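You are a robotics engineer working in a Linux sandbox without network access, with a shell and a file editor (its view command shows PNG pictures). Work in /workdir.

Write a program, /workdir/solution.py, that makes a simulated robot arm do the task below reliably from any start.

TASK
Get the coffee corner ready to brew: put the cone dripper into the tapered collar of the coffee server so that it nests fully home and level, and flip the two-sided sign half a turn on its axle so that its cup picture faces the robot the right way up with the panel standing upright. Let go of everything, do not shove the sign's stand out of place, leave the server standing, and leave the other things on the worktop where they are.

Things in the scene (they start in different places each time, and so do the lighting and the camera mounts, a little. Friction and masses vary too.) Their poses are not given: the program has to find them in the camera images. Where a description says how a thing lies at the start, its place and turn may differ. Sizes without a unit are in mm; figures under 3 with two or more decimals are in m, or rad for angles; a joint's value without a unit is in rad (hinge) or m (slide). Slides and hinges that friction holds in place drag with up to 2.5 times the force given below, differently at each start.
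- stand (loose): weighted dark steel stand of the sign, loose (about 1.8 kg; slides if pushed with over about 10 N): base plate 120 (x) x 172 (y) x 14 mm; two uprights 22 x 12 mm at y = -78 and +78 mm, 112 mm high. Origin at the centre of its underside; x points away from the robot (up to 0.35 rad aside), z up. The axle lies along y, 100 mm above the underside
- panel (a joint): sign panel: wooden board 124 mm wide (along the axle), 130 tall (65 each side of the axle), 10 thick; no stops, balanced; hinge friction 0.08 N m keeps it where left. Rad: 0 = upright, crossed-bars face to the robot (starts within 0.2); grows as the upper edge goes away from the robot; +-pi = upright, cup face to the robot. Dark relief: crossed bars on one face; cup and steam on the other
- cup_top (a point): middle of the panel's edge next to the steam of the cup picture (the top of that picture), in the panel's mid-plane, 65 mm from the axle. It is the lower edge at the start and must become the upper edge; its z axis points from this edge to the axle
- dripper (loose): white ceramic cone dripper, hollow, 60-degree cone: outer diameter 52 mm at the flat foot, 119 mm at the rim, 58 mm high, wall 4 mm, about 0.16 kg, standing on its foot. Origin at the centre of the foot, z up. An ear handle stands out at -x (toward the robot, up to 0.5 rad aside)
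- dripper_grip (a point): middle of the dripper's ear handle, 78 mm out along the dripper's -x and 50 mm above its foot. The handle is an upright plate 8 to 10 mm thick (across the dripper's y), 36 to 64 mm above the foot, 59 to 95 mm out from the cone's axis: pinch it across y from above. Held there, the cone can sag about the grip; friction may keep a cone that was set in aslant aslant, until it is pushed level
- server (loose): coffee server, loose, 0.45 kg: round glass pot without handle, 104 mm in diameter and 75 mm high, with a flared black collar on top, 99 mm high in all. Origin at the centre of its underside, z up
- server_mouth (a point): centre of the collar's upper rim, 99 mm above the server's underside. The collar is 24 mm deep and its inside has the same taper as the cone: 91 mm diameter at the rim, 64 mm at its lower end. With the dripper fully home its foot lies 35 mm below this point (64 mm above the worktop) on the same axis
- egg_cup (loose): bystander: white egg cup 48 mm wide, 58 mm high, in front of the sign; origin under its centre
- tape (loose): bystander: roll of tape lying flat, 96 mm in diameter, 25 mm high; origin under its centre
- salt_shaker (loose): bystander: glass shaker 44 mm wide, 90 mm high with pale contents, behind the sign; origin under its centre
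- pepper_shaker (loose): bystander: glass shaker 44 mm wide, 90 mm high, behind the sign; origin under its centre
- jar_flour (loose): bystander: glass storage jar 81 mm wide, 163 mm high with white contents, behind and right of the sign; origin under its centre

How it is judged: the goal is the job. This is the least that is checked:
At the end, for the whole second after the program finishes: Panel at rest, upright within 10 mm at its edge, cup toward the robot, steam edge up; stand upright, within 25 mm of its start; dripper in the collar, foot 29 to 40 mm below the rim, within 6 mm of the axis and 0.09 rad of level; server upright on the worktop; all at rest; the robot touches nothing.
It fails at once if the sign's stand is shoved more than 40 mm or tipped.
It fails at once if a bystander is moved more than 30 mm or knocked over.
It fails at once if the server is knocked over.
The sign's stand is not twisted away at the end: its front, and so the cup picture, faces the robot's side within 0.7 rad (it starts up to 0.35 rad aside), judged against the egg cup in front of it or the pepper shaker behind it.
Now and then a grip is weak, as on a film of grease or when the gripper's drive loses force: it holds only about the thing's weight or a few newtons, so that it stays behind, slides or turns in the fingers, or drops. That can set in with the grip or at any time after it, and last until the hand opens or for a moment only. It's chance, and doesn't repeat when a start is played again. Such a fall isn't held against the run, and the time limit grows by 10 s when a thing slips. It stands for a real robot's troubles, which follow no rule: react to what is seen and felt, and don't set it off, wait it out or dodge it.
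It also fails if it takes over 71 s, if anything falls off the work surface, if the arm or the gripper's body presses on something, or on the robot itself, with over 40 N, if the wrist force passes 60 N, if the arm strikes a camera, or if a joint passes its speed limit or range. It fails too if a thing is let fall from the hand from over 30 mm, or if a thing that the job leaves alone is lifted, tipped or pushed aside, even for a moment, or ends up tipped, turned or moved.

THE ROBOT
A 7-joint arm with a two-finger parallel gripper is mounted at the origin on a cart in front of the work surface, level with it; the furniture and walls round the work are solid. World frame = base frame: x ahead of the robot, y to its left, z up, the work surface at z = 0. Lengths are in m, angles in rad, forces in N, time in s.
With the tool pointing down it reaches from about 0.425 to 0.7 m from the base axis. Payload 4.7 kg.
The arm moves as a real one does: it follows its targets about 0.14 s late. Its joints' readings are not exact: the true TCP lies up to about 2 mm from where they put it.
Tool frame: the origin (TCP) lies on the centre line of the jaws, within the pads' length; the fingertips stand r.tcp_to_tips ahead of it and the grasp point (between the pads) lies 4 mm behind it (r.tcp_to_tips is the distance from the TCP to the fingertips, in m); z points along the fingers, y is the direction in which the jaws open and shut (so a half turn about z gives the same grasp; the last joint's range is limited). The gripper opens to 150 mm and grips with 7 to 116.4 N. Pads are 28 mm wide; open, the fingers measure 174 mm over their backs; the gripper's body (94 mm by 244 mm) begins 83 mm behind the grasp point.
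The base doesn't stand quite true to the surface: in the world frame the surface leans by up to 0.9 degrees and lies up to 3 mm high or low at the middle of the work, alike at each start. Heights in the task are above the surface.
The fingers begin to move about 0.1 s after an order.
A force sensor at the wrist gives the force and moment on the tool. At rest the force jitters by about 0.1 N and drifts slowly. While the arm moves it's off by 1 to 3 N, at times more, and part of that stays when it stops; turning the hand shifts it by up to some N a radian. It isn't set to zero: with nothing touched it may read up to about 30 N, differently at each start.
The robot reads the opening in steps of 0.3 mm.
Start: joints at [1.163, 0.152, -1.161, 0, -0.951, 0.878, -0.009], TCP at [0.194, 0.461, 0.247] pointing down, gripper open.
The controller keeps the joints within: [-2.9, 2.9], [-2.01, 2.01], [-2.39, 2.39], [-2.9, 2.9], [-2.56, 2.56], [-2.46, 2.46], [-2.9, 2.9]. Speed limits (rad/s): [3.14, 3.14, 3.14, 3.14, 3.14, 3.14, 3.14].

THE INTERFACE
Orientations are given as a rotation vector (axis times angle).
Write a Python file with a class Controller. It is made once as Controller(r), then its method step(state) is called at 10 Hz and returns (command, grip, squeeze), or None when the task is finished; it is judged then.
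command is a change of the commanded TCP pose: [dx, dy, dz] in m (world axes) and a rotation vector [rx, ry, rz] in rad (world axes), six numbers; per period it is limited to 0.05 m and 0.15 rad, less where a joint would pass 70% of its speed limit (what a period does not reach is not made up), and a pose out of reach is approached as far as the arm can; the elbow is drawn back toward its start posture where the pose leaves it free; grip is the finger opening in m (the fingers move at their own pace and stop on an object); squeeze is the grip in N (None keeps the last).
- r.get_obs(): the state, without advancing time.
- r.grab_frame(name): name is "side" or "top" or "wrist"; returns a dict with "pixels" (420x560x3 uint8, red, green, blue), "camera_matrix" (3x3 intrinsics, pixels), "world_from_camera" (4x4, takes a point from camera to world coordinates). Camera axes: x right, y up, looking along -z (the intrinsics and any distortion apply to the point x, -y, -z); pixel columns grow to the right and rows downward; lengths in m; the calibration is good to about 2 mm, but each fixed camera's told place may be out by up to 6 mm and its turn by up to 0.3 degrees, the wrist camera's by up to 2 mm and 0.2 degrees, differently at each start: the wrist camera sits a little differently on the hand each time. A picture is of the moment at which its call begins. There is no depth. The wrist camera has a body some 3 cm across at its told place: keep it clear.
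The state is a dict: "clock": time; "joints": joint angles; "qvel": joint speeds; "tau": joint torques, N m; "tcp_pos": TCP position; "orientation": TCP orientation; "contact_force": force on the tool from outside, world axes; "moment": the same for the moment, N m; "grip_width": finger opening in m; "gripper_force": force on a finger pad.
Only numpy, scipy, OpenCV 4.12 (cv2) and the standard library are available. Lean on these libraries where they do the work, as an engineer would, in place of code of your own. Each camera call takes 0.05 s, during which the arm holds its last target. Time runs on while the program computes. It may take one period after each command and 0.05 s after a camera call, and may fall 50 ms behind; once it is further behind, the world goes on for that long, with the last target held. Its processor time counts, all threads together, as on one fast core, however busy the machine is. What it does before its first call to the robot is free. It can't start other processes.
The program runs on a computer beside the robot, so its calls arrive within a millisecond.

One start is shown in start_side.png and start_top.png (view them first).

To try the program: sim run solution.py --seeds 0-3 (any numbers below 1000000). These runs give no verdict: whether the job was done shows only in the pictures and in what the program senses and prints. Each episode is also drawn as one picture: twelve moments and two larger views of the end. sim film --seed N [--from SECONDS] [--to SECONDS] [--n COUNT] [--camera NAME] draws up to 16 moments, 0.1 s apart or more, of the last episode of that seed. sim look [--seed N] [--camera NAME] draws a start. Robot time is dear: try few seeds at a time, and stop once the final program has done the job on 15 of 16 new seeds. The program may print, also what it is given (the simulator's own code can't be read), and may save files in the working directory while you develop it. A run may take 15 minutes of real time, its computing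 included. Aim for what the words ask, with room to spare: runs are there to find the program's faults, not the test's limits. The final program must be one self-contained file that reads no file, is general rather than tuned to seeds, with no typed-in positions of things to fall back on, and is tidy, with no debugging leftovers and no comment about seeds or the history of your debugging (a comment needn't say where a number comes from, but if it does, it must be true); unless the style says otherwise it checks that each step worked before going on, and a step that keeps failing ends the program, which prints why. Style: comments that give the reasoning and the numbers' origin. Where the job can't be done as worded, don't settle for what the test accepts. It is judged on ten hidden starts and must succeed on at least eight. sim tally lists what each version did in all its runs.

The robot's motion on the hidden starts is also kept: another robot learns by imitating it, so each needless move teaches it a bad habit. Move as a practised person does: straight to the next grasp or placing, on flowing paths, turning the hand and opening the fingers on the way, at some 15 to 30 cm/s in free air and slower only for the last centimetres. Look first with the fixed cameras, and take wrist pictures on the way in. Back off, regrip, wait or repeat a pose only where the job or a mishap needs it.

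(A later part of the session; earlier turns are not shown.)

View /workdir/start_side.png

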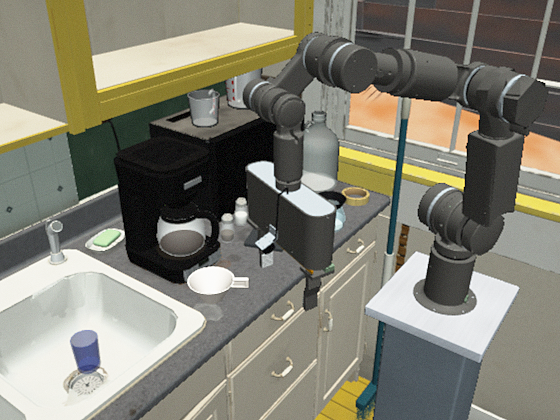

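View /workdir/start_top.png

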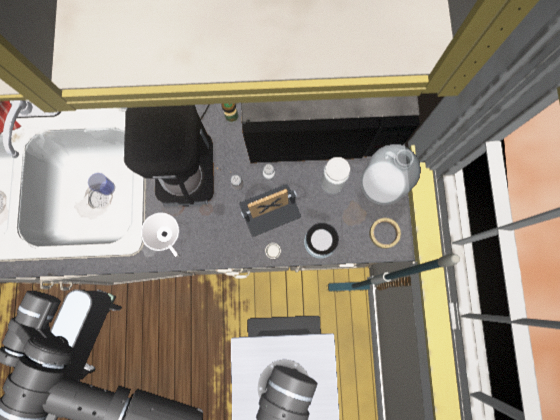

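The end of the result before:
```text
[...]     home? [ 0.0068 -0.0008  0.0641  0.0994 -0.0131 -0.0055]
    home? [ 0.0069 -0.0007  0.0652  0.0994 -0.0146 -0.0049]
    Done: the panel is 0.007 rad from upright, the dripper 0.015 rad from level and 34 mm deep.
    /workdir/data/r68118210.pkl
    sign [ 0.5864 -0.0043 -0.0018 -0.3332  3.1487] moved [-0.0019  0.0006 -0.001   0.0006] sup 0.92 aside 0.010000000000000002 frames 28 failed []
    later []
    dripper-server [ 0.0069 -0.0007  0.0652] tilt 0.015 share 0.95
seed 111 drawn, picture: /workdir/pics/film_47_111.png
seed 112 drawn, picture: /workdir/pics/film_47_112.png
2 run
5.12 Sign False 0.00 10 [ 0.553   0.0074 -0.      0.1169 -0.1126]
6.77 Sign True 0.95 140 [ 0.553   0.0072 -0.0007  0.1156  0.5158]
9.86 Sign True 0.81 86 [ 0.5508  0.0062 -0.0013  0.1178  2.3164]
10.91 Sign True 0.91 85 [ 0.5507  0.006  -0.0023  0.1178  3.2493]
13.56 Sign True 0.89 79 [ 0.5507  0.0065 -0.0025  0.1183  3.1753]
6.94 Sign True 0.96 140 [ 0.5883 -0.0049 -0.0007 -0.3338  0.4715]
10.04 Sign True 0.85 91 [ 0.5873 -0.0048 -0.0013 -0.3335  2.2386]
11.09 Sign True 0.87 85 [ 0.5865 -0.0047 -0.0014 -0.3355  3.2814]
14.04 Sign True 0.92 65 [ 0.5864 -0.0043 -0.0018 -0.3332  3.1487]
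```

```bash
cd /workdir; wc solution.py; awk 'length>100{print FILENAME":"NR}' solution.py; sed -n 1,545p solution.py
```

```bash
cd /workdir; sed -n '546,$p' solution.py
```

```text
 1132  7299 58040 solution.py
solution.py:967
solution.py:1002
solution.py:1037
solution.py:1074
solution.py:1129
solution.py:1132
"""Coffee corner: flip the sign, then nest the dripper in the server.

The top camera finds the things, and wrist pictures taken on the way in refine them. The shut
fingers turn the sign in one half-circle stroke: behind the upper edge, forward and down, and
under the axle. The dripper is pinched by its handle, watched in the hand while it is carried,
and lowered until the wrist feels the collar. The sign comes first because the wide hand ends
its stroke low: it passes over the bare server, but would not over the dripper on top of it.
"""
from functools import partial

import cv2
import numpy as np
from scipy.interpolate import make_interp_spline
from scipy.ndimage import gaussian_filter1d
from scipy.optimize import least_squares
from scipy.spatial.transform import Rotation

X, Y, Z = np.eye(3)

# Sizes from the task description, in m.
AXLE_Z = 0.100
PANEL_HALF = np.array([0.005, 0.062, 0.065])
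BASE_HALF = np.array([0.060, 0.086, 0.007])
FOOT_R = 0.026
HANDLE_CENTRE, HANDLE_HALF = np.array([-0.077, 0, 0.050]), np.array([0.018, 0.0045, 0.014])
SERVER_R, SERVER_TOP = 0.052, 0.099
HOME_Z = 0.064                          # the seated dripper's foot above the server's underside
JAR_R, JAR_Z = 0.0405, 0.163
# Circles as they show in the pictures (radius, height), triangulated from wrist views.
RIM_R, RIM_Z = 0.0586, 0.0565           # outside of the dripper's rim
HOLE_R, HOLE_Z = 0.0094, 0.0045         # dark outlet in the dripper's floor
COLLAR_R, COLLAR_Z = 0.0487, 0.097      # outside of the collar's rim
THROAT_R, THROAT_Z = 0.0325, 0.075      # inside of the collar's lower end


# ---------------------------------------------------------------- geometry

def rot(vector):
    return cv2.Rodrigues(np.asarray(vector, float))[0]


def pose(rotation, position):
    matrix = np.eye(4)
    matrix[:3, :3], matrix[:3, 3] = rotation, position
    return matrix


def apply(frame, points):
    return np.asarray(points) @ frame[:3, :3].T + frame[:3, 3]


# ------------------------------------------------------------------ vision
# A thing is located by fitting its known outline to the edges in a picture. An outline is a
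# table with one row for each edge point: position (3), tangent (3), body, channel, signed.
# Tangents run anticlockwise round the brighter side, seen from the camera; an edge that is
# not "signed" may be brighter on either side.

GREY, WOOD = 0, 1


def edge_rows(points, tangents, body=0, channel=GREY, signed=True):
    tags = np.tile([body, channel, signed], (len(points), 1))
    return np.hstack([points, np.broadcast_to(tangents, points.shape), tags])


def circle_edges(radius, height, count, bright_inside):
    angle = np.linspace(0, 2 * np.pi, count, endpoint=False)
    radial = np.outer(np.cos(angle), X) + np.outer(np.sin(angle), Y)
    return edge_rows(radius * radial + height * Z, np.cross(Z if bright_inside else -Z, radial))


def box_edges(centre, half, eye, spacing, **tags):
    """A box's silhouette: the edges between a face that the eye sees and one that it does not."""
    faces = [(n, n @ (eye - centre) > abs(n) @ half) for n in (X, -X, Y, -Y, Z, -Z)]
    rows = []
    for front in (n for n, seen in faces if seen):
        for back in (n for n, seen in faces if not seen and n @ front == 0):
            along = np.cross(front, back)
            length = abs(along) @ half
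            steps = np.linspace(-length, length, int(2 * length / spacing) + 3)[1:-1]
            rows.append(edge_rows(centre + (front + back) * half + np.outer(steps, along),
                                  along, **tags))
    return np.vstack(rows)


def hull_edges(points, eye, spacing):
    """The silhouette of the convex hull of the points."""
    rays = (points - eye) @ Rotation.align_vectors([eye], [Z])[0].as_matrix()
    order = cv2.convexHull(np.float32(rays[:, :2] / -rays[:, 2:]), returnPoints=False).ravel()
    loop = points[np.r_[order, order[0]]]
    along = np.r_[0, np.cumsum(np.linalg.norm(np.diff(loop, axis=0), axis=1))]
    curve, steps = make_interp_spline(along, loop, k=1), np.arange(0, along[-1], spacing)
    return edge_rows(curve(steps), curve(steps, 1))


def sample(image, pixels, method=cv2.INTER_LINEAR):
    return cv2.remap(image, pixels.astype(np.float32), None, method,
                     borderMode=cv2.BORDER_REPLICATE)


class Camera:
    """Where a camera stands and which part of its picture is of use."""

    def __init__(self, intrinsics, frame, on_wrist):
        self.eye, self.focal = frame[:3, 3], intrinsics[0, 0]
        self.matrix = intrinsics @ np.diag([1.0, -1, -1]) @ np.linalg.inv(frame)[:3]
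        self.clear = np.zeros((420, 560), np.uint8)
        self.clear[4:-4, 4:-4] = 1
        if on_wrist:
            # The hand's body, its bracket and the fingers, as wrist pictures show them, with
            # a margin for the camera's varying seat.
            self.clear[272:] = self.clear[155:, 196:342] = self.clear[215:, 160:385] = 0

    def project(self, points):
        image = points @ self.matrix[:, :3].T + self.matrix[:, 3]
        return image[..., :2] / np.maximum(image[..., 2:], 1e-3)

    def hide(self, points):
        """Leave out the part of the picture that the hull of these points covers."""
        cv2.fillConvexPoly(self.clear, cv2.convexHull(self.project(points).astype(np.int32)), 0)

    def sees(self, pixels):
        return sample(self.clear, pixels[None], cv2.INTER_NEAREST)[0] > 0


class View(Camera):
    """A camera with its picture."""

    def __init__(self, frame, on_wrist=False):
        super().__init__(frame["camera_matrix"], frame["world_from_camera"], on_wrist)
        rgb = frame["pixels"].astype(np.float32)
        # Red minus blue sets the wooden panel off from everything grey, in light or shade.
        self.channels = cv2.cvtColor(rgb, cv2.COLOR_RGB2GRAY), rgb[..., 0] - rgb[..., 2]

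    def read(self, pixels, channel):
        """Values at pixels[row, column], each row from its own channel."""
        return np.where(channel[:, None] == GREY, *(sample(c, pixels) for c in self.channels))

    def find_edges(self, pixels, normal, edges, span):
        """Offset along its normal, slope and width of the strongest edge near each point.

        A moving camera smears edges by up to 10 pixels, so several widths are tried. Weighted
        by its root, the width that matches an edge's own responds the most.
        """
        widths, offsets = np.array([0.6, 1.4, 2.6]), np.arange(-span - 6, span + 6.01, 0.25)
        profile = self.read(pixels[:, None] + offsets[:, None] * normal[:, None], edges[:, 7])
        near = abs(offsets) <= span
        slope = np.array([-4 * gaussian_filter1d(profile, 4 * w, order=1, mode="nearest")[:, near]
                          for w in widths])
        slope = np.where(edges[:, 8:] > 0, slope, abs(slope))
        width = (slope.max(2) * np.sqrt(widths)[:, None]).argmax(0)
        slope = slope[width, np.arange(len(width))]
        return offsets[near][slope.argmax(1)], slope.max(1), widths[width]


def edge_loss(z, priors):
    """Cauchy loss, which discounts stray edges, but plain squares for the priors at the end."""
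    rho = np.array([np.log1p(z), 1 / (1 + z), -1 / (1 + z) ** 2])
    rho[:, -priors:] = z[-priors:], np.ones(priors), np.zeros(priors)
    return rho


class Thing:
    """A thing with pose parameters p, of which the first three are its position.

    Each kind gives frames(p), the frames of its rigid bodies, and edges(eyes), its outline
    for a camera that stands at these places in those frames.
    """

    MIN_SLOPE = 3.0     # grey levels per pixel: weaker edges drown in the worktop's speckle
    MIN_SHARE = 0.35    # with less of an outline in view, its size and place get confused

    def __init__(self, p):
        self.p = np.array(p, float)
        self.support = 0.0      # share of the edge points in view that the last fit found
        self.best_share = 0.0   # share of the outline in the best wrist picture so far

    def place(self, p, edges, shift=0.0):
        frames = np.array(self.frames(p))[edges[:, 6].astype(int)]
        local = edges[:, :3] + shift * edges[:, 3:6]
        return np.einsum("nij,nj->ni", frames[:, :3, :3], local) + frames[:, :3, 3]

    def outline(self, camera, p):
        """The edge points in view, their pixels, their normals toward the dark, their share."""
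        edges = self.edges([apply(np.linalg.inv(f), camera.eye) for f in self.frames(p)])
        pixels = camera.project(self.place(p, edges))
        tangent = camera.project(self.place(p, edges, 1e-4)) - pixels
        normal = tangent[:, ::-1] * [-1, 1] / (np.hypot(*tangent.T)[:, None] + 1e-12)
        seen = camera.sees(pixels)
        return edges[seen], pixels[seen], normal[seen], seen.mean()

    def share_in(self, camera):
        return self.outline(camera, self.p)[3]

    def search(self, view, p, reach):
        """Slide the outline over a level grid of 2 mm; return the best (score, p)."""
        edges, _, normal, share = self.outline(view, p)
        if share < self.MIN_SHARE:
            return -1.0, p
        steps = np.arange(-reach, reach + 1e-6, 0.002)
        shifts = (steps[:, None, None] * X + steps[:, None] * Y).reshape(-1, 3)
        pixels = view.project(self.place(p, edges)[:, None] + shifts)
        step = 1.5 * normal[:, None]
        contrast = view.read(pixels - step, edges[:, 7]) - view.read(pixels + step, edges[:, 7])
        # Saturating makes many faint edges count for more than a few strong ones.
        score = np.tanh(np.where(edges[:, 8:] > 0, contrast, abs(contrast)) / 25).mean(0)
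        return score.max(), np.r_[p[:3] + shifts[score.argmax()], p[3:]]

    def fit(self, view, sigma, reach=0.0, guesses=None):
        """Refine p from one picture; keep it and return True only if the outline is there.

        sigma says how far each parameter may be from its guess, reach how far to search.
        """
        guesses = [self.p] if guesses is None else guesses
        prior = p = max((self.search(view, g, reach) for g in guesses), key=lambda s: s[0])[1]
        self.support = 0.0
        # Pixels searched on either side of each edge point: more where the thing looms large.
        close = view.focal / np.linalg.norm(p[:3] - view.eye) > 1000
        for span in (12, 6, 3, 2) if close else (6, 3, 2):
            edges, pixels, normal, share = self.outline(view, p)
            if share < self.MIN_SHARE:
                return False
            offset, slope, width = view.find_edges(pixels, normal, edges, span)
            target, found = (pixels * normal).sum(1) + offset, slope > self.MIN_SLOPE
            # Neighbouring points err alike: together they count as four independent ones.
            stiffness = np.sqrt(len(edges) / 4) / np.array(sigma)

            def misfit(q):
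                miss = (view.project(self.place(q, edges)) * normal).sum(1) - target
                return np.r_[miss[found], (q - prior) * stiffness]

            result = least_squares(misfit, p, loss=partial(edge_loss, priors=len(p)),
                                   f_scale=span / 3, x_scale=sigma, max_nfev=6)
            p = result.x
        # An edge agrees within about a pixel, within its blur, or close by within a millimetre.
        millimetre = 0.001 * view.focal / np.linalg.norm(self.place(p, edges) - view.eye, axis=1)
        tolerance = np.maximum(width, millimetre).clip(1.2)[found]
        self.support = (abs(result.fun[:-len(p)]) < tolerance).sum() / len(edges)
        if self.support > 0.55:
            self.p = p
        return self.support > 0.55


class Sign(Thing):
    """p = x, y, z, yaw, and how far the panel's first upper edge has turned toward the robot."""

    @staticmethod
    def frames(p):
        stand = pose(rot(p[3] * Z), p[:3])
        return [stand, stand @ pose(rot(-p[4] * Y), AXLE_Z * Z)]

    @staticmethod
    def edges(eyes):
        # The base plate can be as grey as the worktop, so the panel gets most of the points.
        # Rounded edges make both look 1 mm smaller all round than they are.
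        return np.vstack([
            box_edges(BASE_HALF[2] * Z, BASE_HALF - 0.001, eyes[0], 0.018, signed=False),
            box_edges(np.zeros(3), PANEL_HALF - 0.001, eyes[1], 0.005, body=1, channel=WOOD)])


class Cone(Thing):
    """The dripper less its handle. p = x, y, z, yaw, pitch (positive when it sags), roll."""

    CONE = np.vstack([circle_edges(RIM_R, RIM_Z, 32, True),
                      circle_edges(FOOT_R, 0, 16, True)])[:, :3]

    @staticmethod
    def frames(p):
        return [pose(rot(p[3] * Z) @ rot(p[4] * Y) @ rot(p[5] * X), p[:3])]

    @staticmethod
    def parameters(frame):
        return np.r_[frame[:3, 3], Rotation.from_matrix(frame[:3, :3]).as_euler("ZYX")]

    def frame(self):
        return self.frames(self.p)[0]

    def tilt(self):
        return np.arccos(np.clip(self.frame()[2, 2], -1, 1))

    @classmethod
    def edges(cls, eyes):
        # The rim gives the position, the outlet 52 mm below it the tilt.
        eye = eyes[0]
        off_axis = np.arctan2(np.hypot(*eye[:2]), eye[2])
        mouth_seen = eye[2] > RIM_Z
        rows = [circle_edges(RIM_R, RIM_Z, 72, True)] if mouth_seen else []
        if off_axis > 0.9:      # the outer wall, which in shade can be darker than the worktop
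            hull = hull_edges(cls.CONE, eye, 0.005)
            hull[:, 8] = hull[:, 2] > RIM_Z - 0.001
            rows.append(hull[hull[:, 8] == 0] if mouth_seen else hull)
        if off_axis < 0.7:      # from further aside the rim covers the outlet
            rows.append(circle_edges(HOLE_R, HOLE_Z, 24, False))
        return np.vstack(rows)


class Dripper(Cone):
    """The cone with its handle, which gives the yaw."""

    @classmethod
    def edges(cls, eyes):
        handle = box_edges(HANDLE_CENTRE, HANDLE_HALF, eyes[0], 0.003)
        return np.vstack([super().edges(eyes), handle[handle[:, 0] < -0.066]])


class Server(Thing):
    """p = x, y, z."""

    @staticmethod
    def frames(p):
        return [pose(np.eye(3), p)]

    @staticmethod
    def edges(eyes):
        # Only the black collar has firm edges. Seen aslant, the near side of its rim hides
        # its throat, and the throat stands out beyond that rim: use each where it is free.
        rows = np.vstack([circle_edges(COLLAR_R, COLLAR_Z, 72, False),
                          circle_edges(THROAT_R, THROAT_Z, 36, True)])
        radial = rows[:, :3] * [1, 1, 0] / np.hypot(*rows[:, :2].T)[:, None]
        inward = np.sin(np.pi / 6) * Z - np.cos(np.pi / 6) * radial
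        return rows[((eyes[0] - rows[:, :3]) * inward).sum(1) > 0]


class Plan:
    """The top picture redrawn as level maps of all that the arm can reach, 2 mm to a cell."""

    CELL = 0.002

    def __init__(self, view):
        self.view = view
        self.grid = (np.arange(0.28, 0.76, self.CELL)[:, None, None] * X
                     + np.arange(-0.48, 0.52, self.CELL)[:, None] * Y)

    def at(self, height, channel=GREY):
        return sample(self.view.channels[channel], self.view.project(self.grid + height * Z))

    def discs(self, radius, height):
        """For each cell, how much of a circle round it is an edge: +1 bright inside, -1 dark."""
        image = self.at(height)
        slopes = [cv2.Sobel(image, cv2.CV_32F, *order) / 8 for order in ((0, 1), (1, 0))]
        size = np.hypot(*slopes) + Thing.MIN_SLOPE
        cells = int(radius / self.CELL) + 3
        offsets = np.mgrid[-cells:cells + 1, -cells:cells + 1]
        distance = np.hypot(*offsets) + 1e-9
        ring = np.exp(-(distance - radius / self.CELL) ** 2)
        return -sum(cv2.filter2D(slope / size, -1, offset / distance * ring / ring.sum())
                    for slope, offset in zip(slopes, offsets))

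    def best(self, score):
        return self.grid.reshape(-1, 3)[score.argmax()]

    def jar(self):
        """The jar's lid is the only disc of its size that is white all over."""
        lid = cv2.getStructuringElement(cv2.MORPH_ELLIPSE, (33, 33))
        return self.best(self.discs(JAR_R - 0.003, JAR_Z) * cv2.erode(self.at(JAR_Z), lid))

    def server(self):
        score = np.minimum(-self.discs(COLLAR_R, COLLAR_Z), self.discs(THROAT_R, THROAT_Z))
        server = Server(self.best(score))
        return server if server.fit(self.view, [0.01, 0.01, 0.001]) else None

    def dripper(self):
        place = self.best(np.minimum(self.discs(RIM_R, RIM_Z), -self.discs(HOLE_R, HOLE_Z)))
        return self.with_handle(pose(np.eye(3), place), 1.4)    # it starts on the robot's side

    def with_handle(self, cone, spread):
        """The dripper whose cone has this frame, turned by up to spread about its axis."""
        guesses = [Dripper.parameters(cone @ pose(rot(spin * Z), 0))
                   for spin in np.arange(-spread, spread, 0.05)]
        dripper = Dripper(guesses[0])
        sigma = [0.01, 0.01, 0.001, 0.2, 0.01, 0.01]
        return dripper if dripper.fit(self.view, sigma, guesses=guesses) else None

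    def erase(self, dripper):
        """Paint the dripper over with the worktop's colour, the commonest in the maps."""
        points = np.vstack([1.15 * Dripper.CONE, [(-0.105, y, 0.05) for y in (-0.015, 0.015)]])
        hull = cv2.convexHull(self.view.project(apply(dripper.frame(), points)).astype(np.int32))
        for channel, image in enumerate(self.view.channels):
            cv2.fillConvexPoly(image, hull, float(np.median(self.at(0, channel))))

    def bare(self):
        """The cells of bare worktop: the largest patch of its grey, stains included."""
        grey, wood = (cv2.medianBlur(self.at(0, channel), 5) for channel in (GREY, WOOD))
        alike = np.uint8((abs(grey / np.median(grey) - 1) < 0.3) & (wood < 35))
        _, patches = cv2.connectedComponents(
            cv2.morphologyEx(alike, cv2.MORPH_OPEN, np.ones((7, 7), np.uint8)))
        return patches == 1 + np.bincount(patches.ravel())[1:].argmax()

    def room(self, points, sign):
        """How far these points are from anything but bare worktop."""
        local = apply(np.linalg.inv(sign.frames(sign.p)[0]), self.grid)
        off_plate = (abs(local) > BASE_HALF)[..., :2].any(2)    # the plate can pass for worktop
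        distance = cv2.distanceTransform(np.uint8(self.bare() & off_plate), cv2.DIST_L2, 5)
        return self.CELL * sample(distance, (points - self.grid[0, 0])[..., 1::-1] / self.CELL)

    def fallen_dripper(self, before, server):
        """Look for the dripper in the server, and where worktop that was bare has changed."""
        ways = [[pose(np.eye(3), server.p + HOME_Z * Z)]]
        changed = (abs(self.at(0) - before.at(0)) > 15) & (self.at(0, WOOD) < 35) & before.bare()
        density = cv2.GaussianBlur(np.float32(changed), (0, 0), 0.035 / self.CELL)
        if density.max() > 0.25:
            # The map is drawn for the worktop, whereas the cone's middle is some 50 mm up.
            centre = self.best(density)
            centre = centre + 0.05 / self.view.eye[2] * (self.view.eye - centre) * [1, 1, 0]
            # Upright, upturned, or on its side with the axis 60 degrees from upright.
            lying = pose(rot(np.pi / 3 * Y), [-0.035, 0, FOOT_R * np.sin(np.pi / 3)])
            ways += [[pose(np.eye(3), centre)], [pose(rot(np.pi * Y), centre + 0.060 * Z)],
                     [pose(rot(yaw * Z), centre) @ lying for yaw in np.arange(0, 2 * np.pi, 0.15)]]
        found = []
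        for frames in ways:
            guesses = [Cone.parameters(frame) for frame in frames]
            cone = Cone(guesses[0])
            cone.fit(self.view, [0.01, 0.01, 0.001, 0.2, 0.1, 0.1], 0.024, guesses)
            if cone.support > 0.62:     # on its side, a shaded third of the outline may not show
                found.append((cone.search(self.view, cone.p, 0)[0], cone.frame()))
        return self.with_handle(max(found, key=lambda f: f[0])[1], np.pi) if found else None

    def sign(self):
        """Start from the panel's upper edge, a lit wooden bar with grey worktop behind it."""
        wood = self.at(AXLE_Z + PANEL_HALF[2], WOOD)
        rows, columns = np.mgrid[-45:46, -45:46] * self.CELL
        found = []
        for yaw in np.arange(-0.42, 0.43, 0.06):
            across = rows * np.cos(yaw) + columns * np.sin(yaw)
            along = abs(columns * np.cos(yaw) - rows * np.sin(yaw))
            bar = (abs(across) < 0.005) & (along < 0.062)
            behind = (abs(across - 0.015) < 0.005) & (along < 0.062)
            ends = (abs(across) < 0.005) & (abs(along - 0.076) < 0.008)
            score = np.minimum(*(cv2.filter2D(wood, -1, bar / bar.sum() - grey / grey.sum())
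                                 for grey in (behind, ends)))
            found.append((score.max(), yaw, self.best(score)))
        _, yaw, edge = max(found, key=lambda f: f[0])
        guesses = [np.r_[edge + rot(yaw * Z) @ X * PANEL_HALF[2] * np.sin(turn), yaw, turn]
                   for turn in np.linspace(-0.2, 0.2, 9)]
        sign = Sign(guesses[0])
        return sign if sign.fit(self.view, [0.01, 0.01, 0.001, 0.1, 0.1], 0.004, guesses) else None


# ---------------------------------------------------------------- planning
# A hand pose is q = x, y, z of the TCP, yaw, lean. The hand's own frame has z up the fingers
# and x toward its camera, so it is the world's frame when the hand points down with the camera
# away from the robot. A positive lean tips the top of the hand back toward the robot.

TOOL_FROM_HAND = np.diag([-1.0, 1, -1])
PAD_HALF = 0.014            # half the fingers' width
GRASP_Z = 0.004             # the grasp point lies this far behind the TCP
WRIST_Z = 0.358             # and the wrist's last hinge this far (fitted to joint readings)
TRAVEL_Z = 0.125            # lowest point under way: clears the shakers (90 mm) and the server
MARGIN = 0.022              # room to keep: the top camera's error (up to 13 mm) and then some
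TRAVEL_SPEED, ACCELERATION = 0.27, 0.55
# Lengths that make turns comparable with shifts: at travel speed the hand turns 0.8 rad/s.
METRIC = np.array([1, 1, 1, 0.33, 0.33])

# Keep-out zones of the kitchen's fixed fittings, triangulated from the fixed cameras. Like all
# obstacles they are upright rounded prisms: x, y, yaw, half sizes of the core, rounding, top.
FITTINGS = [
    (0.720, 0.295, 0, 0.105, 0.065, 0.030, 0.315),      # coffee machine
    (0.590, 0.265, 0, 0.020, 0.005, 0.022, 0.165),      # handle of its carafe
    (0.900, -0.170, 0, 0.190, 0.255, 0.000, 0.290),     # microwave
    (0.620, -0.350, 0, 0.000, 0.000, 0.075, 0.280),     # demijohn
    (0.332, -0.400, 0, 0.000, 0.005, 0.014, 0.380),     # broom
]


def hand_spheres():
    """Spheres (x, y, z, radius) that cover the hand.

    Of its 94 mm thickness the body takes 63; the rest is a bracket on the camera's side.
    """
    lower_edge = [(x, y, 0.087, 0) for x in (-0.031, 0, 0.031)
                  for y in np.linspace(-0.122, 0.122, 11)]
    body = [(0, y, z, 0.034) for y in np.linspace(-0.09, 0.09, 5) for z in (0.12, 0.17, 0.22)]
    fingers = [(0, y, z, PAD_HALF) for y in (-0.02, 0.02) for z in (0.006, 0.035, 0.065)]
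    bracket_and_camera = [(0.048, 0, 0.105, 0.018), (0.075, 0, 0.196, 0.022)]
    wrist = [(0, 0, 0.29, 0.04), (0, 0, WRIST_Z, 0.07)]
    return np.array(lower_edge + body + bracket_and_camera + wrist), np.array(fingers)


BODY, FINGERS = hand_spheres()
HAND = np.vstack([BODY, FINGERS])


def with_load(points):
    return np.vstack([HAND, np.pad(points[::2], ((0, 0), (0, 1)))])


def hand_frame(q):
    return pose(rot(q[3] * Z) @ rot(-q[4] * Y), q[:3])


def moved(q, shift):
    return q + np.r_[shift, 0, 0]


def withdrawn(q, height, slant=0.0):
    """The pose at this height straight above q, or drawn back from it by this angle."""
    rise = max(height - q[2], 0)
    return moved(q, rot(q[3] * Z) @ [-rise * np.tan(slant), 0, rise])


def clearance(poses, spheres, obstacles):
    """For each hand pose, the least distance from the spheres to the obstacles."""
    turns = Rotation.from_euler("ZY", poses[:, 3:] * [1, -1]).as_matrix()
    px, py, pz = (turns @ spheres[:, :3].T + poses[:, :3, None]).astype(np.float32).swapaxes(0, 1)
    least = np.inf
    for x, y, yaw, half_x, half_y, rounding, top in np.float32(obstacles):
        dx = abs((px - x) * np.cos(yaw) + (py - y) * np.sin(yaw)) - half_x
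        dy = abs((py - y) * np.cos(yaw) - (px - x) * np.sin(yaw)) - half_y
        beside = (np.sqrt(dx.clip(0) ** 2 + dy.clip(0) ** 2) + np.maximum(dx, dy).clip(None, 0)
                  - rounding)
        least = np.minimum(least, np.maximum(beside, pz - top))
    return (least - spheres[:, 3]).min(1)


def roomiest(options, effort, spheres, obstacles):
    """Index of the option (a list of hand poses) with the least effort that keeps the margin.

    Where none keeps it, the heavy weight on missing room picks the one that comes nearest.
    """
    options = np.array(options)
    room = clearance(options.reshape(-1, 5), spheres, obstacles).reshape(len(options), -1)
    missing = (MARGIN - room).clip(0)
    return np.argmin(np.array(effort) + 20 * (missing.max(1) + missing.mean(1)))


def distances(path):
    return np.r_[0, np.cumsum(np.linalg.norm(np.diff(path, axis=0) * METRIC, axis=1) + 1e-9)]


def rounded(corners, blend=0.025):
    """A path through the corners, in steps of about 2 mm, with the corners rounded off."""
    along = distances(corners)
    count = int(along[-1] / 0.002) + 3
    path = make_interp_spline(along, corners, k=1)(np.linspace(0, along[-1], count))
    # Mirroring the path through its ends keeps the smoothing from moving them.
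    pad = int(4 * blend / 0.002) + 2
    path = np.pad(path, ((pad, pad), (0, 0)), "reflect", reflect_type="odd")
    return gaussian_filter1d(path, blend / 0.002, axis=0)[pad:-pad]


def route(lead_out, lead_in, spheres, obstacles):
    """Join two lists of poses by the shortest arc, bowed up or toward the robot, that is clear."""
    share = np.linspace(0, 1, 19)[1:-1, None]
    line = lead_out[-1] + share * (lead_in[0] - lead_out[-1])
    # Leaning back brings the wrist in toward the base and points the camera past the goal, so
```

```text
    # the hand takes up such a lean late and gives it up early.
    first, last = lead_out[-1][4], lead_in[0][4]
    line[:, 4:] = min(first, last) + abs(last - first) * (share if last > first else 1 - share) ** 3
    bow = 1 - abs(2 * share - 1) ** 3
    bows = [(back, up) for back in (0, 0.025, 0.05) for up in (0, 0.02, 0.04, 0.06, 0.08, 0.11)]
    arcs = [line + bow * [-back, 0, up, 0, 0] for back, up in bows]
    # Bowing toward the robot counts extra: it takes a load nearer the worktop's edge.
    lengths = [distances([lead_out[-1], *arc, lead_in[0]])[-1] + 2 * back
               for arc, (back, _) in zip(arcs, bows)]
    return rounded([*lead_out, *arcs[roomiest(arcs, lengths, spheres, obstacles)], *lead_in])


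def timed(path, speed, arrival_speed, departure_speed):
    """Time a path from rest to rest; return its pose as a function of time, and its duration."""
    along = distances(path)
    heading = np.gradient(path * METRIC, along, axis=0)
    bend = np.linalg.norm(np.gradient(heading, along, axis=0), axis=1)
    limit = np.minimum(speed ** 2, ACCELERATION / (bend + 1e-6))
    # The last joint turns up to twice as fast as the wrist swings about the base, and the robot
    # drops motion beyond 2.2 rad/s: a swing of 0.65 rad/s leaves room for the periods of 0.15 s.
    wrist = path[:, 0] + 1j * path[:, 1] - WRIST_Z * np.sin(path[:, 4]) * np.exp(1j * path[:, 3])
    limit = np.minimum(limit, (0.65 / (abs(np.gradient(np.angle(wrist), along)) + 1e-6)) ** 2)
    limit[along > along[-1] - 0.012] = min(speed, arrival_speed) ** 2
    limit[along < 0.02] = limit[along < 0.02].clip(None, departure_speed ** 2)
    limit[[0, -1]] = 0
    # v^2 may change by at most 2 a s on the way to or from any of these limits.
    pace = np.sqrt((limit + 2 * ACCELERATION * abs(along[:, None] - along)).min(1))
    times = np.r_[0, np.cumsum(2 * np.diff(along) / (pace[1:] + pace[:-1]))]
    return make_interp_spline(times, path, k=1), times[-1]


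# -------------------------------------------------------------- controller

# The commanded start pose, from the robot's description (the first readings sag below it).
START = np.array([0.194, 0.461, 0.247, 1.172, 0.0])
PERIOD = 0.1
EMPTY_Z = TRAVEL_Z + 0.015  # TCP height at which the empty fingers travel, even when leaning
COLLISION = 25.0            # N: well above the sensor's wander, well below the 40 N allowed
# At the stroke's end the fingertips are under the axle and the panel's other half stands above
# them. This lean keeps the bracket off that half and the body above the server's height.
STROKE_LEAN = 0.55
STROKE_END = np.pi + 0.045  # measured: at the end the panel trails the plain geometry by this
UPRIGHT = 0.08              # rad, 5 mm at the panel's edge where 10 mm are allowed
LEVEL = 0.05                # rad, where 0.09 are allowed
HANDLE_OPENING = 0.045      # 17 mm to spare on each side of the handle
# 2 mm further out than the handle's middle leaves 7 mm between the pads and the rim.
GRIP_POINT = np.array([-0.080, 0, 0.050])
FIRM = 90.0                 # N: the cone's weight, 80 mm from the pads, twists it in the grip
LOOSE = 7.0                 # N, the gripper's least: lets the handle pivot between the pads
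HANGING = 1.2               # rad of sag at which the cone's centre of mass is under the grip


class Failure(Exception):
    """A step that cannot be done, or keeps failing."""


class Controller:
    def __init__(self, r):
        cv2.setNumThreads(1)
        self.r = r
        self.q = START                      # the commanded hand pose
        self.sent = hand_frame(START)       # the same, as the robot has it so far
        self.opening, self.squeeze = 0.0, 20.0
        self.held = None                    # the dripper's frame in the hand's while it is held
        self.top_error = np.zeros(3)        # what to add to places that the top camera gives
        self.aside = 0.0                    # how far left of its middle the panel is pushed
        self.script = self.run()

    def step(self, state):
        self.state = state
        try:
            next(self.script)
        except StopIteration:
            return None
        except Failure as failure:
            print(f"Stopped: {failure}.")
            return None
        # The robot drops whatever exceeds its limits for one period, so stay inside them and
        # send the rest with the next command.
        shift = self.q[:3] - self.sent[:3, 3]
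        turn = Rotation.from_matrix(hand_frame(self.q)[:3, :3] @ self.sent[:3, :3].T).as_rotvec()
        share = 1 / max(1, np.linalg.norm(shift) / 0.045, np.linalg.norm(turn) / 0.11)
        self.sent = pose(rot(share * turn) @ self.sent[:3, :3], self.sent[:3, 3] + share * shift)
        return share * np.r_[shift, turn], self.opening, self.squeeze

    def run(self):
        """The whole job. Each yield in it, or in what it calls, ends one control period."""
        wrist = self.r.grab_frame("wrist")
        self.intrinsics = wrist["camera_matrix"]
        self.mount = np.linalg.inv(self.hand()) @ wrist["world_from_camera"]
        self.plan = plan = Plan(View(self.r.grab_frame("top")))
        self.sign, self.dripper, self.server = plan.sign(), plan.dripper(), plan.server()
        self.jar = plan.jar()
        for name in ("sign", "dripper", "server"):
            if getattr(self, name) is None:
                raise Failure(f"the top camera does not show the {name}")
        plan.erase(self.dripper)
        yield from self.flip_sign()
        yield from self.nest_dripper()
        depth = self.server.p[2] + SERVER_TOP - self.dripper.p[2]
        print(f"Done: the panel is {abs(self.sign.p[4] - np.pi):.3f} rad from upright, the dripper "
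              f"{self.dripper.tilt():.3f} rad from level and {1000 * depth:.0f} mm deep.")

    # Sensing

    def hand(self):
        """The hand's frame as measured."""
        return pose(rot(self.state["orientation"]) @ TOOL_FROM_HAND, self.state["tcp_pos"])

    def wrist_view(self):
        return View(self.r.grab_frame("wrist"), on_wrist=True)

    def past_load(self, camera):
        """The camera without the part of its picture that a held dripper fills."""
        if self.held is not None:
            camera.hide(apply(self.hand() @ self.held, Dripper.CONE * [1.1, 1.1, 1]))
        return camera

    def worth_a_look(self, things):
        """Those things of which a wrist picture would now show clearly more than any before.

        A picture holds the arm up for 0.05 s, so none is taken that tells nothing new.
        """
        camera = self.past_load(Camera(self.intrinsics, self.hand() @ self.mount, True))
        return [t for t in things if t.share_in(camera) > max(0.42, t.best_share + 0.15)]

    def glance(self, things, view=None):
        """Refine the things' poses from the wrist camera in passing."""
        for thing in self.worth_a_look(things):
            view = self.past_load(view or self.wrist_view())
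            # Height is held tightly: blur changes a thing's apparent size, whereas the worktop
            # measures level to about 2 mm.
            sigma = [0.01, 0.01, 0.001, 0.05, 0.05, 0.05][:len(thing.p)]
            # The top camera can be out by 13 mm, an earlier wrist picture by very little.
            if thing.fit(view, sigma, 0.004 if thing.best_share > 0.55 else 0.018):
                thing.best_share = thing.share_in(view)

    def force_over(self, limit):
        """A test for whether the wrist force has changed by this much from what it is now."""
        before = self.state["contact_force"]
        return lambda: np.linalg.norm(self.state["contact_force"] - before) > limit

    def obstacles(self, with_sign=True):
        """All that is taller than the travel height, and the server."""
        found = [*FITTINGS, (*self.jar[:2], 0, 0, 0, JAR_R, JAR_Z),
                 (*self.server.p[:2], 0, 0, 0, SERVER_R, SERVER_TOP)]
        if with_sign:
            x, y, _, yaw, turn = self.sign.p
            thickness = PANEL_HALF[0] + PANEL_HALF[2] * abs(np.sin(turn))
            found += [(x, y, yaw, thickness, PANEL_HALF[1], 0, AXLE_Z + PANEL_HALF[2]),
                      (x, y, yaw, 0.011, BASE_HALF[1], 0, 0.112)]       # the uprights
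        return found

    # Moving

    def move(self, path, speed=TRAVEL_SPEED, arrival_speed=0.08, watch=None, goal=None,
             departure_speed=TRAVEL_SPEED):
        """Follow a path; return False if watch(), called each period, asked for a stop.

        goal() gives the end pose as now known; a change of it is eased in on the way.
        """
        pose_at, duration = timed(path, speed, arrival_speed, departure_speed)
        collided = self.force_over(COLLISION)
        time, clock, shift = 0.0, np.inf, np.zeros(5)
        while time < duration:
            if collided():
                raise Failure("the hand ran into something")
            if watch and watch():
                return False
            # A picture lengthens its period by half; making that up keeps the pace even.
            last, clock = clock, self.r.get_obs()["clock"]
            tick = min(np.clip(clock - last, PERIOD, 1.5 * PERIOD), duration - time)
            if goal:
                shift += (goal() - path[-1] - shift) * tick / min(0.35, duration - time)
            time += tick + 1e-9
            self.q = pose_at(time) + shift
            yield
        return True

    def settle(self):
        """Let the arm, which runs 0.14 s late, arrive."""
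        for _ in range(5):
            if np.linalg.norm(self.state["tcp_pos"] - self.q[:3]) < 0.002:
                return
            yield

    def way_out(self):
        """Poses that draw the empty fingers back along their own axis to the travel height."""
        return [self.q, withdrawn(self.q, EMPTY_Z, max(self.q[4], 0))]

    # The sign

    def stroke_pose(self, turn, other_half=False):
        """The hand pose at which the shut fingers, on the cup face, hold the panel at this turn."""
        outward = rot(-turn * Y) @ Z        # along the half that starts on top, from the axle
        normal = rot(-turn * Y) @ X         # out of the cup face
        # Leaning a little more toward the end keeps the elbow folding one way. If it had to
        # reverse, its friction would leave the fingers some 7 mm short.
        lean = STROKE_LEAN + 0.06 * (max(turn, 2.2) - STROKE_END)
        fingers = rot(-lean * Y)
        # The fingers slide a little along the panel, toward the axle while that is downward and
        # away from it later. Their friction so presses the stand onto the worktop instead of
        # dragging it. The lever stays over 40 mm, where the stiffest hinge (0.2 N m) takes 5 N.
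        radius = np.interp(turn, [-0.2, 1.5, 2.1, 2.8, 3.0, STROKE_END],
                           [0.051, 0.043, 0.056, 0.056, 0.058, 0.061])
        if turn < lean:     # the fingers' flank lies on the panel's edge
            tips = (PANEL_HALF[2] * outward + PANEL_HALF[0] * normal
                    + fingers @ [PAD_HALF, 0, radius - PANEL_HALF[2]])
        else:               # a corner of the tips lies on the face: the outer, then the inner
            slant = turn - lean
            radius = -0.040 if other_half else radius
            tips = radius * outward + (PANEL_HALF[0] + PAD_HALF * abs(np.cos(slant))) * normal
        tcp = tips + self.r.tcp_to_tips * fingers[:, 2] + [0, self.aside, AXLE_Z]
        return np.r_[apply(Sign.frames(self.sign.p)[0], tcp), self.sign.p[3], lean]

    def stroke(self, start, end, count=60):
        return np.array([self.stroke_pose(turn) for turn in np.linspace(start, end, count)])

    def measure_turn(self, expected, spread=0.3):
        """Measure the panel's turn in a wrist picture; False if it is not near the expected."""
        guesses = [np.r_[self.sign.p[:4], expected + d] for d in np.arange(-spread, spread, 0.03)]
        return self.sign.fit(self.wrist_view(), [0.005, 0.005, 0.005, 0.05, 0.2], 0.006, guesses)

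    def flip_sign(self):
        for _ in range(3):
            if (yield from self.reach_behind_panel()) and (yield from self.push_round()):
                return (yield from self.true_up())
            print("The panel did not come round with the fingers.")
            above = withdrawn(self.q, 0.21, STROKE_LEAN if self.q[2] < EMPTY_Z else 0)
            front = apply(Sign.frames(self.sign.p)[0], [-0.11, 0, 0.21])     # all in view
            yield from self.move(rounded([self.q, above, np.r_[front, self.q[3], 0]], 0.015))
            # Turned further than this, the panel would have been seen during the stroke.
            if not self.measure_turn(1.05, 1.55):
                raise Failure("the wrist camera has lost the panel")
        raise Failure("the panel keeps failing to turn")

    def reach_behind_panel(self):
        """Bring the fingers behind the panel; return whether the wrist camera saw the sign."""
        # Push the panel off its middle if that is what keeps the wide hand clear.
        asides = np.linspace(-0.03, 0.03, 7)
        stroke, axle = self.stroke(-0.3, np.pi, 10), rot(self.sign.p[3] * Z) @ Y
        self.aside = asides[roomiest([moved(stroke, (a - self.aside) * axle) for a in asides],
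                                     abs(asides), BODY, self.obstacles(with_sign=False))]

        def hook():
            return self.stroke_pose(self.sign.p[4] - 0.24)

        # The arm strays up to 8 mm from a quick path, and a fingertip that brushes the upper
        # edge drags it along. So come down steeply, 15 mm behind that edge.
        above = withdrawn(hook(), hook()[2] + 0.065, 0.2 if self.sign.p[4] < 1 else STROKE_LEAN)
        first_place = self.sign.p[:3]
        yield from self.move(route([self.q], [above, hook()], HAND, self.obstacles()), goal=hook,
                             watch=lambda: self.glance([self.sign, self.dripper, self.server]))
        # The top camera's error, now known at the sign, is much the same all over the worktop.
        error = (self.sign.p[:3] - first_place) * [1, 1, 0]
        self.jar, self.top_error = self.jar + error, self.top_error + error
        for thing in (self.dripper, self.server):
            if not thing.best_share:
                thing.p[:3] += error
        return self.sign.best_share > 0

    def push_round(self):
        """The stroke; return whether the panel came round with it."""
        turns = np.linspace(2.0, np.pi, 40)
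        stations = self.stroke(turns[0], turns[-1], len(turns))[:, :3]
        jammed, followed = self.force_over(14), False

        def check_panel():
            # Upright, both faces have the same outline. Seeing the panel aslant against the
            # fingers is what proves that it has come round.
            nonlocal followed
            turn = turns[np.linalg.norm(stations - self.state["tcp_pos"], axis=1).argmin()]
            followed = followed or (2.2 < turn < 2.8 and self.measure_turn(turn))
            return jammed()

        path = rounded(self.stroke(self.sign.p[4] - 0.24, STROKE_END), 0.004)
< truncated lines 277-314 >
...rom self.carry()):
                yield from self.seat()
            if self.held is None or not (yield from self.let_go()):
                yield from self.find_dripper()
            if self.is_home():
                clear = withdrawn(self.q, HOME_Z + 0.1)     # the tips 28 mm above the handle
                yield from self.move(rounded([self.q, clear]), arrival_speed=TRAVEL_SPEED)
                self.look_under_hand()
                if self.is_home():
                    return
            print("The dripper is not home yet.")
        raise Failure("the dripper keeps ending up elsewhere than level in the server")

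    def is_home(self):
        # The server is hidden by now and may have slid a little into line under the cone; level
        # and at this height, the cone can only be home.
        offset = self.dripper.p[:3] - self.server.p - HOME_Z * Z
        return (self.dripper.tilt() < LEVEL and abs(offset[2]) < 0.005
                and np.hypot(*offset[:2]) < 0.015)

    @staticmethod
    def grasp_pose(dripper, lean):
        frame = dripper.frame()
        q = np.r_[apply(frame, GRIP_POINT), np.arctan2(-frame[0, 1], frame[1, 1]), lean]
        return moved(q, -GRASP_Z * hand_frame(q)[:3, 2])

    def way_in(self, dripper):
        """Poses down to the handle, with the least lean that keeps the wide hand clear.

        The way is a little aslant, so that the fingers near the rim only at its slow end.
        """
        leans = np.arange(-0.6, 0.71, 0.1)
        grasps = [self.grasp_pose(dripper, lean) for lean in leans]
        ways = [np.linspace(withdrawn(q, max(EMPTY_Z, q[2] + 0.05), max(0.2 + q[4] / 2, 0)), q, 3)
                for q in grasps]
        way = ways[roomiest(ways, 0.1 * abs(leans), BODY, self.obstacles())]
        if clearance(way, BODY, self.obstacles()).min() < -0.01:     # more than a camera error
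            raise Failure("there is no room for the hand at the dripper's handle")
        return way

    def grasp(self):
        """Pinch the handle; return whether it is between the pads."""
        way = self.way_in(self.dripper)
        self.dripper.best_share, blocked = 0.0, None

        def approach():
            nonlocal blocked
            if self.q[2] > AXLE_Z:          # off the panel
                self.opening = HANDLE_OPENING
            if not blocked and np.linalg.norm(self.state["tcp_pos"] - way[-1, :3]) < 0.08:
                # From here on, feel for anything in the way, and take one more picture: a part
                # of the rim, close and sharp, is better than all of it from afar.
                self.dripper.best_share, blocked = 0.0, self.force_over(12)
            self.glance([self.dripper])
            return blocked and blocked()

        if np.linalg.norm((self.q - way[-1])[[0, 1, 3]] * METRIC[[0, 1, 3]]) < 0.03:
            path = rounded([self.q, way[-1]])       # a second try, from where the hand let go
        else:
            path = route(self.way_out(), way, HAND, self.obstacles())
        if not (yield from self.move(path, watch=approach,
                                     goal=lambda: self.grasp_pose(self.dripper, way[-1, 4]))):
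            self.q = np.r_[self.state["tcp_pos"], self.q[3:]]
            return False
        self.opening, self.squeeze = 0.0, FIRM
        for _ in range(7):
            yield
            if self.has_handle() and self.state["gripper_force"] > FIRM / 2:
                break
        if self.has_handle():
            self.held = np.linalg.inv(self.hand()) @ self.dripper.frame()
        # The arm has had time to arrive. If it has not, the robot has dropped some motion.
        if np.linalg.norm(self.state["tcp_pos"] - self.q[:3]) > 0.005:
            self.sent, self.q = self.hand(), np.r_[self.state["tcp_pos"], self.q[3:]]
        return self.has_handle()

    def has_handle(self):
        return 0.006 < self.state["grip_width"] < 0.013     # it is 8 to 10 mm thick

    def sag(self):
        """The held dripper's pitch in the hand, which is also the lean that levels it."""
        return np.arctan2(self.held[0, 2], self.held[2, 2])

    def track_load(self, view):
        """Measure how the dripper sits in the hand; False if it has swung out of sight."""
        for sags in ([0.0], np.arange(-0.2, 0.5, 0.025)):
            pivots = [pose(rot(sag * Y), GRASP_Z * (Z - rot(sag * Y) @ Z)) for sag in sags]
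            guesses = [Dripper.parameters(self.hand() @ pivot @ self.held) for pivot in pivots]
            self.dripper.fit(view, [0.005, 0.005, 0.005, 0.001, 0.1, 0.03], 0.004, guesses)
            if self.dripper.support > 0.7:
                self.held = np.linalg.inv(self.hand()) @ self.dripper.frame()
                return True
        return False

    def seat_pose(self, yaw):
        """The hand pose that holds the dripper level on the server's axis, 2 mm short of home."""
        q = np.r_[0, 0, 0, yaw, self.sag()]
        foot = self.server.p + (HOME_Z + 0.002) * Z
        return moved(q, foot - apply(hand_frame(q), self.held[:3, 3]))

    def carry(self):
        """Take the dripper into the collar; if it slips, set it down and return False."""
        self.track_load(self.wrist_view())
        start, first_sag, in_collar = self.q, self.sag(), self.dripper.p[2] > HOME_Z / 2
        # The handle may point anywhere at the end. A hand that travels sideways, and a little
        # backward, sees the server beside the dripper on the way in, so it turns toward that.
        travel = self.server.p - self.dripper.p[:3]
        sideways = (start[3] if in_collar else
                    np.clip(np.arctan(-travel[0] / travel[1]) - 0.2 * np.sign(travel[1]), -0.6, 0.6))
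        yaws = sideways + np.arange(-0.9, 0.91, 0.1)
        ways = [[withdrawn(q, q[2] + TRAVEL_Z + 0.01 - HOME_Z, 0.1), q]
                for q in map(self.seat_pose, yaws)]
        effort = 0.1 * abs(yaws - start[3]) + 0.5 * (yaws - sideways) ** 2
        way = ways[roomiest(ways, effort, BODY, self.obstacles())]
        if in_collar:       # aslant: lifting it just free lets it go in level
            path = rounded([start, moved(way[-1], 0.025 * Z), way[-1]], 0.005)
        else:
            spheres = with_load(apply(self.held, Dripper.CONE))
            lifts = [np.linspace(start, withdrawn(start, start[2] + TRAVEL_Z, slant), 4)
                     for slant in (0, 0.2)]
            lift = lifts[roomiest(lifts, [0, 0.01], spheres, self.obstacles())]
            path = route(lift, way, spheres, self.obstacles())
        # Seen in one picture with the dripper, the server is free of the camera's own errors.
        self.server.best_share /= 2
        seat, last_look = way[-1], self.state["clock"]

        def lifting():
            return np.linalg.norm(self.state["tcp_pos"] - start[:3]) < 0.05

        def slipped():
            nonlocal seat, last_look
            if not self.has_handle():
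                return True
            if np.linalg.norm(self.state["tcp_pos"] - seat[:3]) < 0.035:
                return False        # the foot is in the collar, which levels a sagging cone
            weak = self.state["gripper_force"] < 0.7 * FIRM
            if weak and lifting():
                return True
            due = weak or self.state["clock"] - last_look > (0.2 if lifting() else 0.3)
            if due or self.worth_a_look([self.server]):
                view, last_look = self.wrist_view(), self.state["clock"]
                # Leaning the hand makes up for a little sag. A cone that sags at once has
                # stayed behind on the worktop.
                if not self.track_load(view) or self.sag() - first_sag > (0.06 if lifting() else 0.3):
                    return True
                self.glance([self.server], view)
                seat = self.seat_pose(seat[3])
            return False

        if (yield from self.move(path, departure_speed=0.08, arrival_speed=0.04, watch=slipped,
                                 goal=lambda: seat)):
            return True
        print("The dripper slipped.")
        if lifting():
            # Going all the way back would press on a handle that has slid down in the fingers;
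            # from 12 mm up the cone merely settles on its foot.
            low = moved(start, 0.012 * Z)
            if self.has_handle() and self.q[2] > low[2]:
                landed = self.force_over(10)
                yield from self.move(rounded([self.q, low]), 0.08,
                                     watch=lambda: landed() or not self.has_handle())
        elif self.has_handle():
            yield from self.set_down_hanging()
        return False

    def seat(self):
        """Creep down until the collar bears the cone's 1.6 N and a little more."""
        free = self.state["contact_force"][2]
        for _ in range(10):
            # At 8 mm/s the arm's lag adds only a few newtons after the touch.
            self.q = moved(self.q, -0.0008 * Z)
            yield
            if self.state["contact_force"][2] - free > 3.0:
                # Sinking any further would push the handle down as the fingers open.
                self.q = moved(self.q, (self.state["tcp_pos"][2] - self.q[2]).clip(0, 0.002) * Z)
                return

    def let_go(self):
        """Open the fingers; return whether the dripper is then seen with its handle between them."""
        self.opening, self.held = HANDLE_OPENING, None
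        for _ in range(6):
            yield
            if self.state["grip_width"] > 0.02:
                break
        level, pads = rot(self.q[3] * Z), apply(self.hand(), GRASP_Z * Z)
        foot = pads - level @ GRIP_POINT
        in_collar = np.hypot(*(foot - self.server.p)[:2]) < SERVER_R
        foot[2] = self.server.p[2] + HOME_Z * in_collar
        for _ in range(5):      # a cone that was not set down level rocks for a moment
            self.dripper.p = Dripper.parameters(pose(level, foot))
            seen = self.look_under_hand()
            if not seen or self.dripper.tilt() < LEVEL:
                break
            yield
        # The bracket hides the handle, so that is only known if the cone has hardly moved.
        shift = (apply(self.dripper.frame(), GRIP_POINT) - pads) @ level
        return (seen and (in_collar or self.dripper.tilt() < 2 * LEVEL)
                and (abs(shift) < [0.022, 0.008, 0.045]).all())

    def look_under_hand(self):
        """Measure the dripper near where it is expected; False if it is not there."""
        view, frame = self.wrist_view(), self.dripper.frame()
        # A cone that sits aslant in the collar has turned about a point near its rim's centre.
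        for angles in ([0.0], np.linspace(-0.4, 0.4, 7)):
            slants = [rot([a, b, 0]) for a in angles for b in angles]
            guesses = [Dripper.parameters(frame @ pose(s, RIM_Z * (Z - s @ Z))) for s in slants]
            self.dripper.fit(view, [0.01, 0.01, 0.01, 0.05, 0.2, 0.2], 0.02, guesses)
            if self.dripper.support > 0.85:
                return True
        return False

    def find_dripper(self):
        """Find a dripper that has left the hand, with the top camera."""
        # Drawn in over its cart, the arm is out of the top camera's way.
        aside = np.array([0.27, np.clip(self.q[1], -0.1, 0.1), 0.22, 0, 0])
        yield from self.move(route([self.q, withdrawn(self.q, 0.2)], [aside], HAND, self.obstacles()))
        yield from self.settle()
        self.dripper = Plan(View(self.r.grab_frame("top"))).fallen_dripper(self.plan, self.server)
        if self.dripper is None:
            raise Failure("the dripper has fallen and is not to be seen on the worktop")
        self.dripper.p[:3] += self.top_error

    # After a slip

    def set_down_hanging(self):
        """Stand a dripper that dangles from its handle on the nearest roomy patch of worktop.

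        The handle follows the arc that rolls the cone up about the far edge of its foot. A cone
        that has sagged less meets the worktop later on the same arc, so the sag need not be known.
        """
        def arc(place):
            frame = pose(rot(place[3] * Z), place[:3])
            grips = [FOOT_R * X + rot(sag * Y) @ (GRIP_POINT - FOOT_R * X) - GRASP_Z * Z
                     for sag in np.linspace(HANGING, 0, 9)]
            return [np.r_[grip, place[3], 0] for grip in apply(frame, grips)]

        places = np.array([(*point, yaw) for point in self.plan.grid[::10, ::10].reshape(-1, 3)
                           for yaw in np.linspace(-1.2, 1.2, 9)])
        ahead = np.outer(np.cos(places[:, 3]), X) + np.outer(np.sin(places[:, 3]), Y)
        # Room is needed for the cone standing, for it coming down half sagged, and for the fingers.
        offsets, needs = np.array([0, 0.1, -0.07]), np.array([0.07, 0.06, 0.02])
        room = self.plan.room(places[:, None, :3] + offsets[:, None] * ahead[:, None], self.sign)
        missing = (needs - room).clip(0).sum(1)
        effort = 20 * missing + 0.3 * np.linalg.norm((places - self.q[:4]) * METRIC[:4], axis=1)
        best = effort.argsort()[:40]
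        load = np.vstack([(Dripper.CONE - GRIP_POINT) @ rot(sag * Y).T
                          for sag in (HANGING / 3, HANGING)])
        arcs = [arc(place) for place in places[best]]
        # Once on the arc, the cone stays put instead of moving along with the hand.
        effort = effort[best] + 20 * (MARGIN - clearance(np.array(arcs)[:, 0], with_load(load),
                                                         self.obstacles())).clip(0)
        roll = arcs[roomiest(arcs, effort, BODY, self.obstacles())]
        height = TRAVEL_Z - load[:, 2].min()
        path = route([self.q, withdrawn(self.q, height)], [withdrawn(roll[0], height), roll[0]],
                     with_load(load), self.obstacles())
        if (yield from self.move(path, 0.2, watch=lambda: not self.has_handle())):
            self.squeeze = LOOSE
            yield from self.move(rounded(roll, 0.006), 0.08, 0.04, self.force_over(12))

    def tip_upright(self):
        """Push the top of a lying cone's rim toward its foot: past 20 degrees it falls upright."""
        def push(along, height):
            axis = self.dripper.frame()[:3, 2] * [1, 1, 0]
            rim = apply(self.dripper.frame(), circle_edges(RIM_R, RIM_Z, 180, True)[:, :3])
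            top = rim[rim[:, 2].argmax()]
            return np.r_[top + along * axis / np.linalg.norm(axis) + height * Z, 0, 0]

        if self.plan.room(push(-0.034, 0)[None, None, :3], self.sign) < FOOT_R + 0.005:
            raise Failure("the fallen dripper has no bare worktop to be tipped onto")
        self.opening = 0.0
        path = route(self.way_out(), [push(0.035, 0.06), push(0.035, -0.012)], HAND, self.obstacles())
        yield from self.move(path, watch=lambda: self.glance([self.dripper]),
                             goal=lambda: push(0.035, -0.012))
        yield from self.move(rounded([self.q, push(-0.04, -0.018)]), 0.08, watch=self.force_over(12))
```

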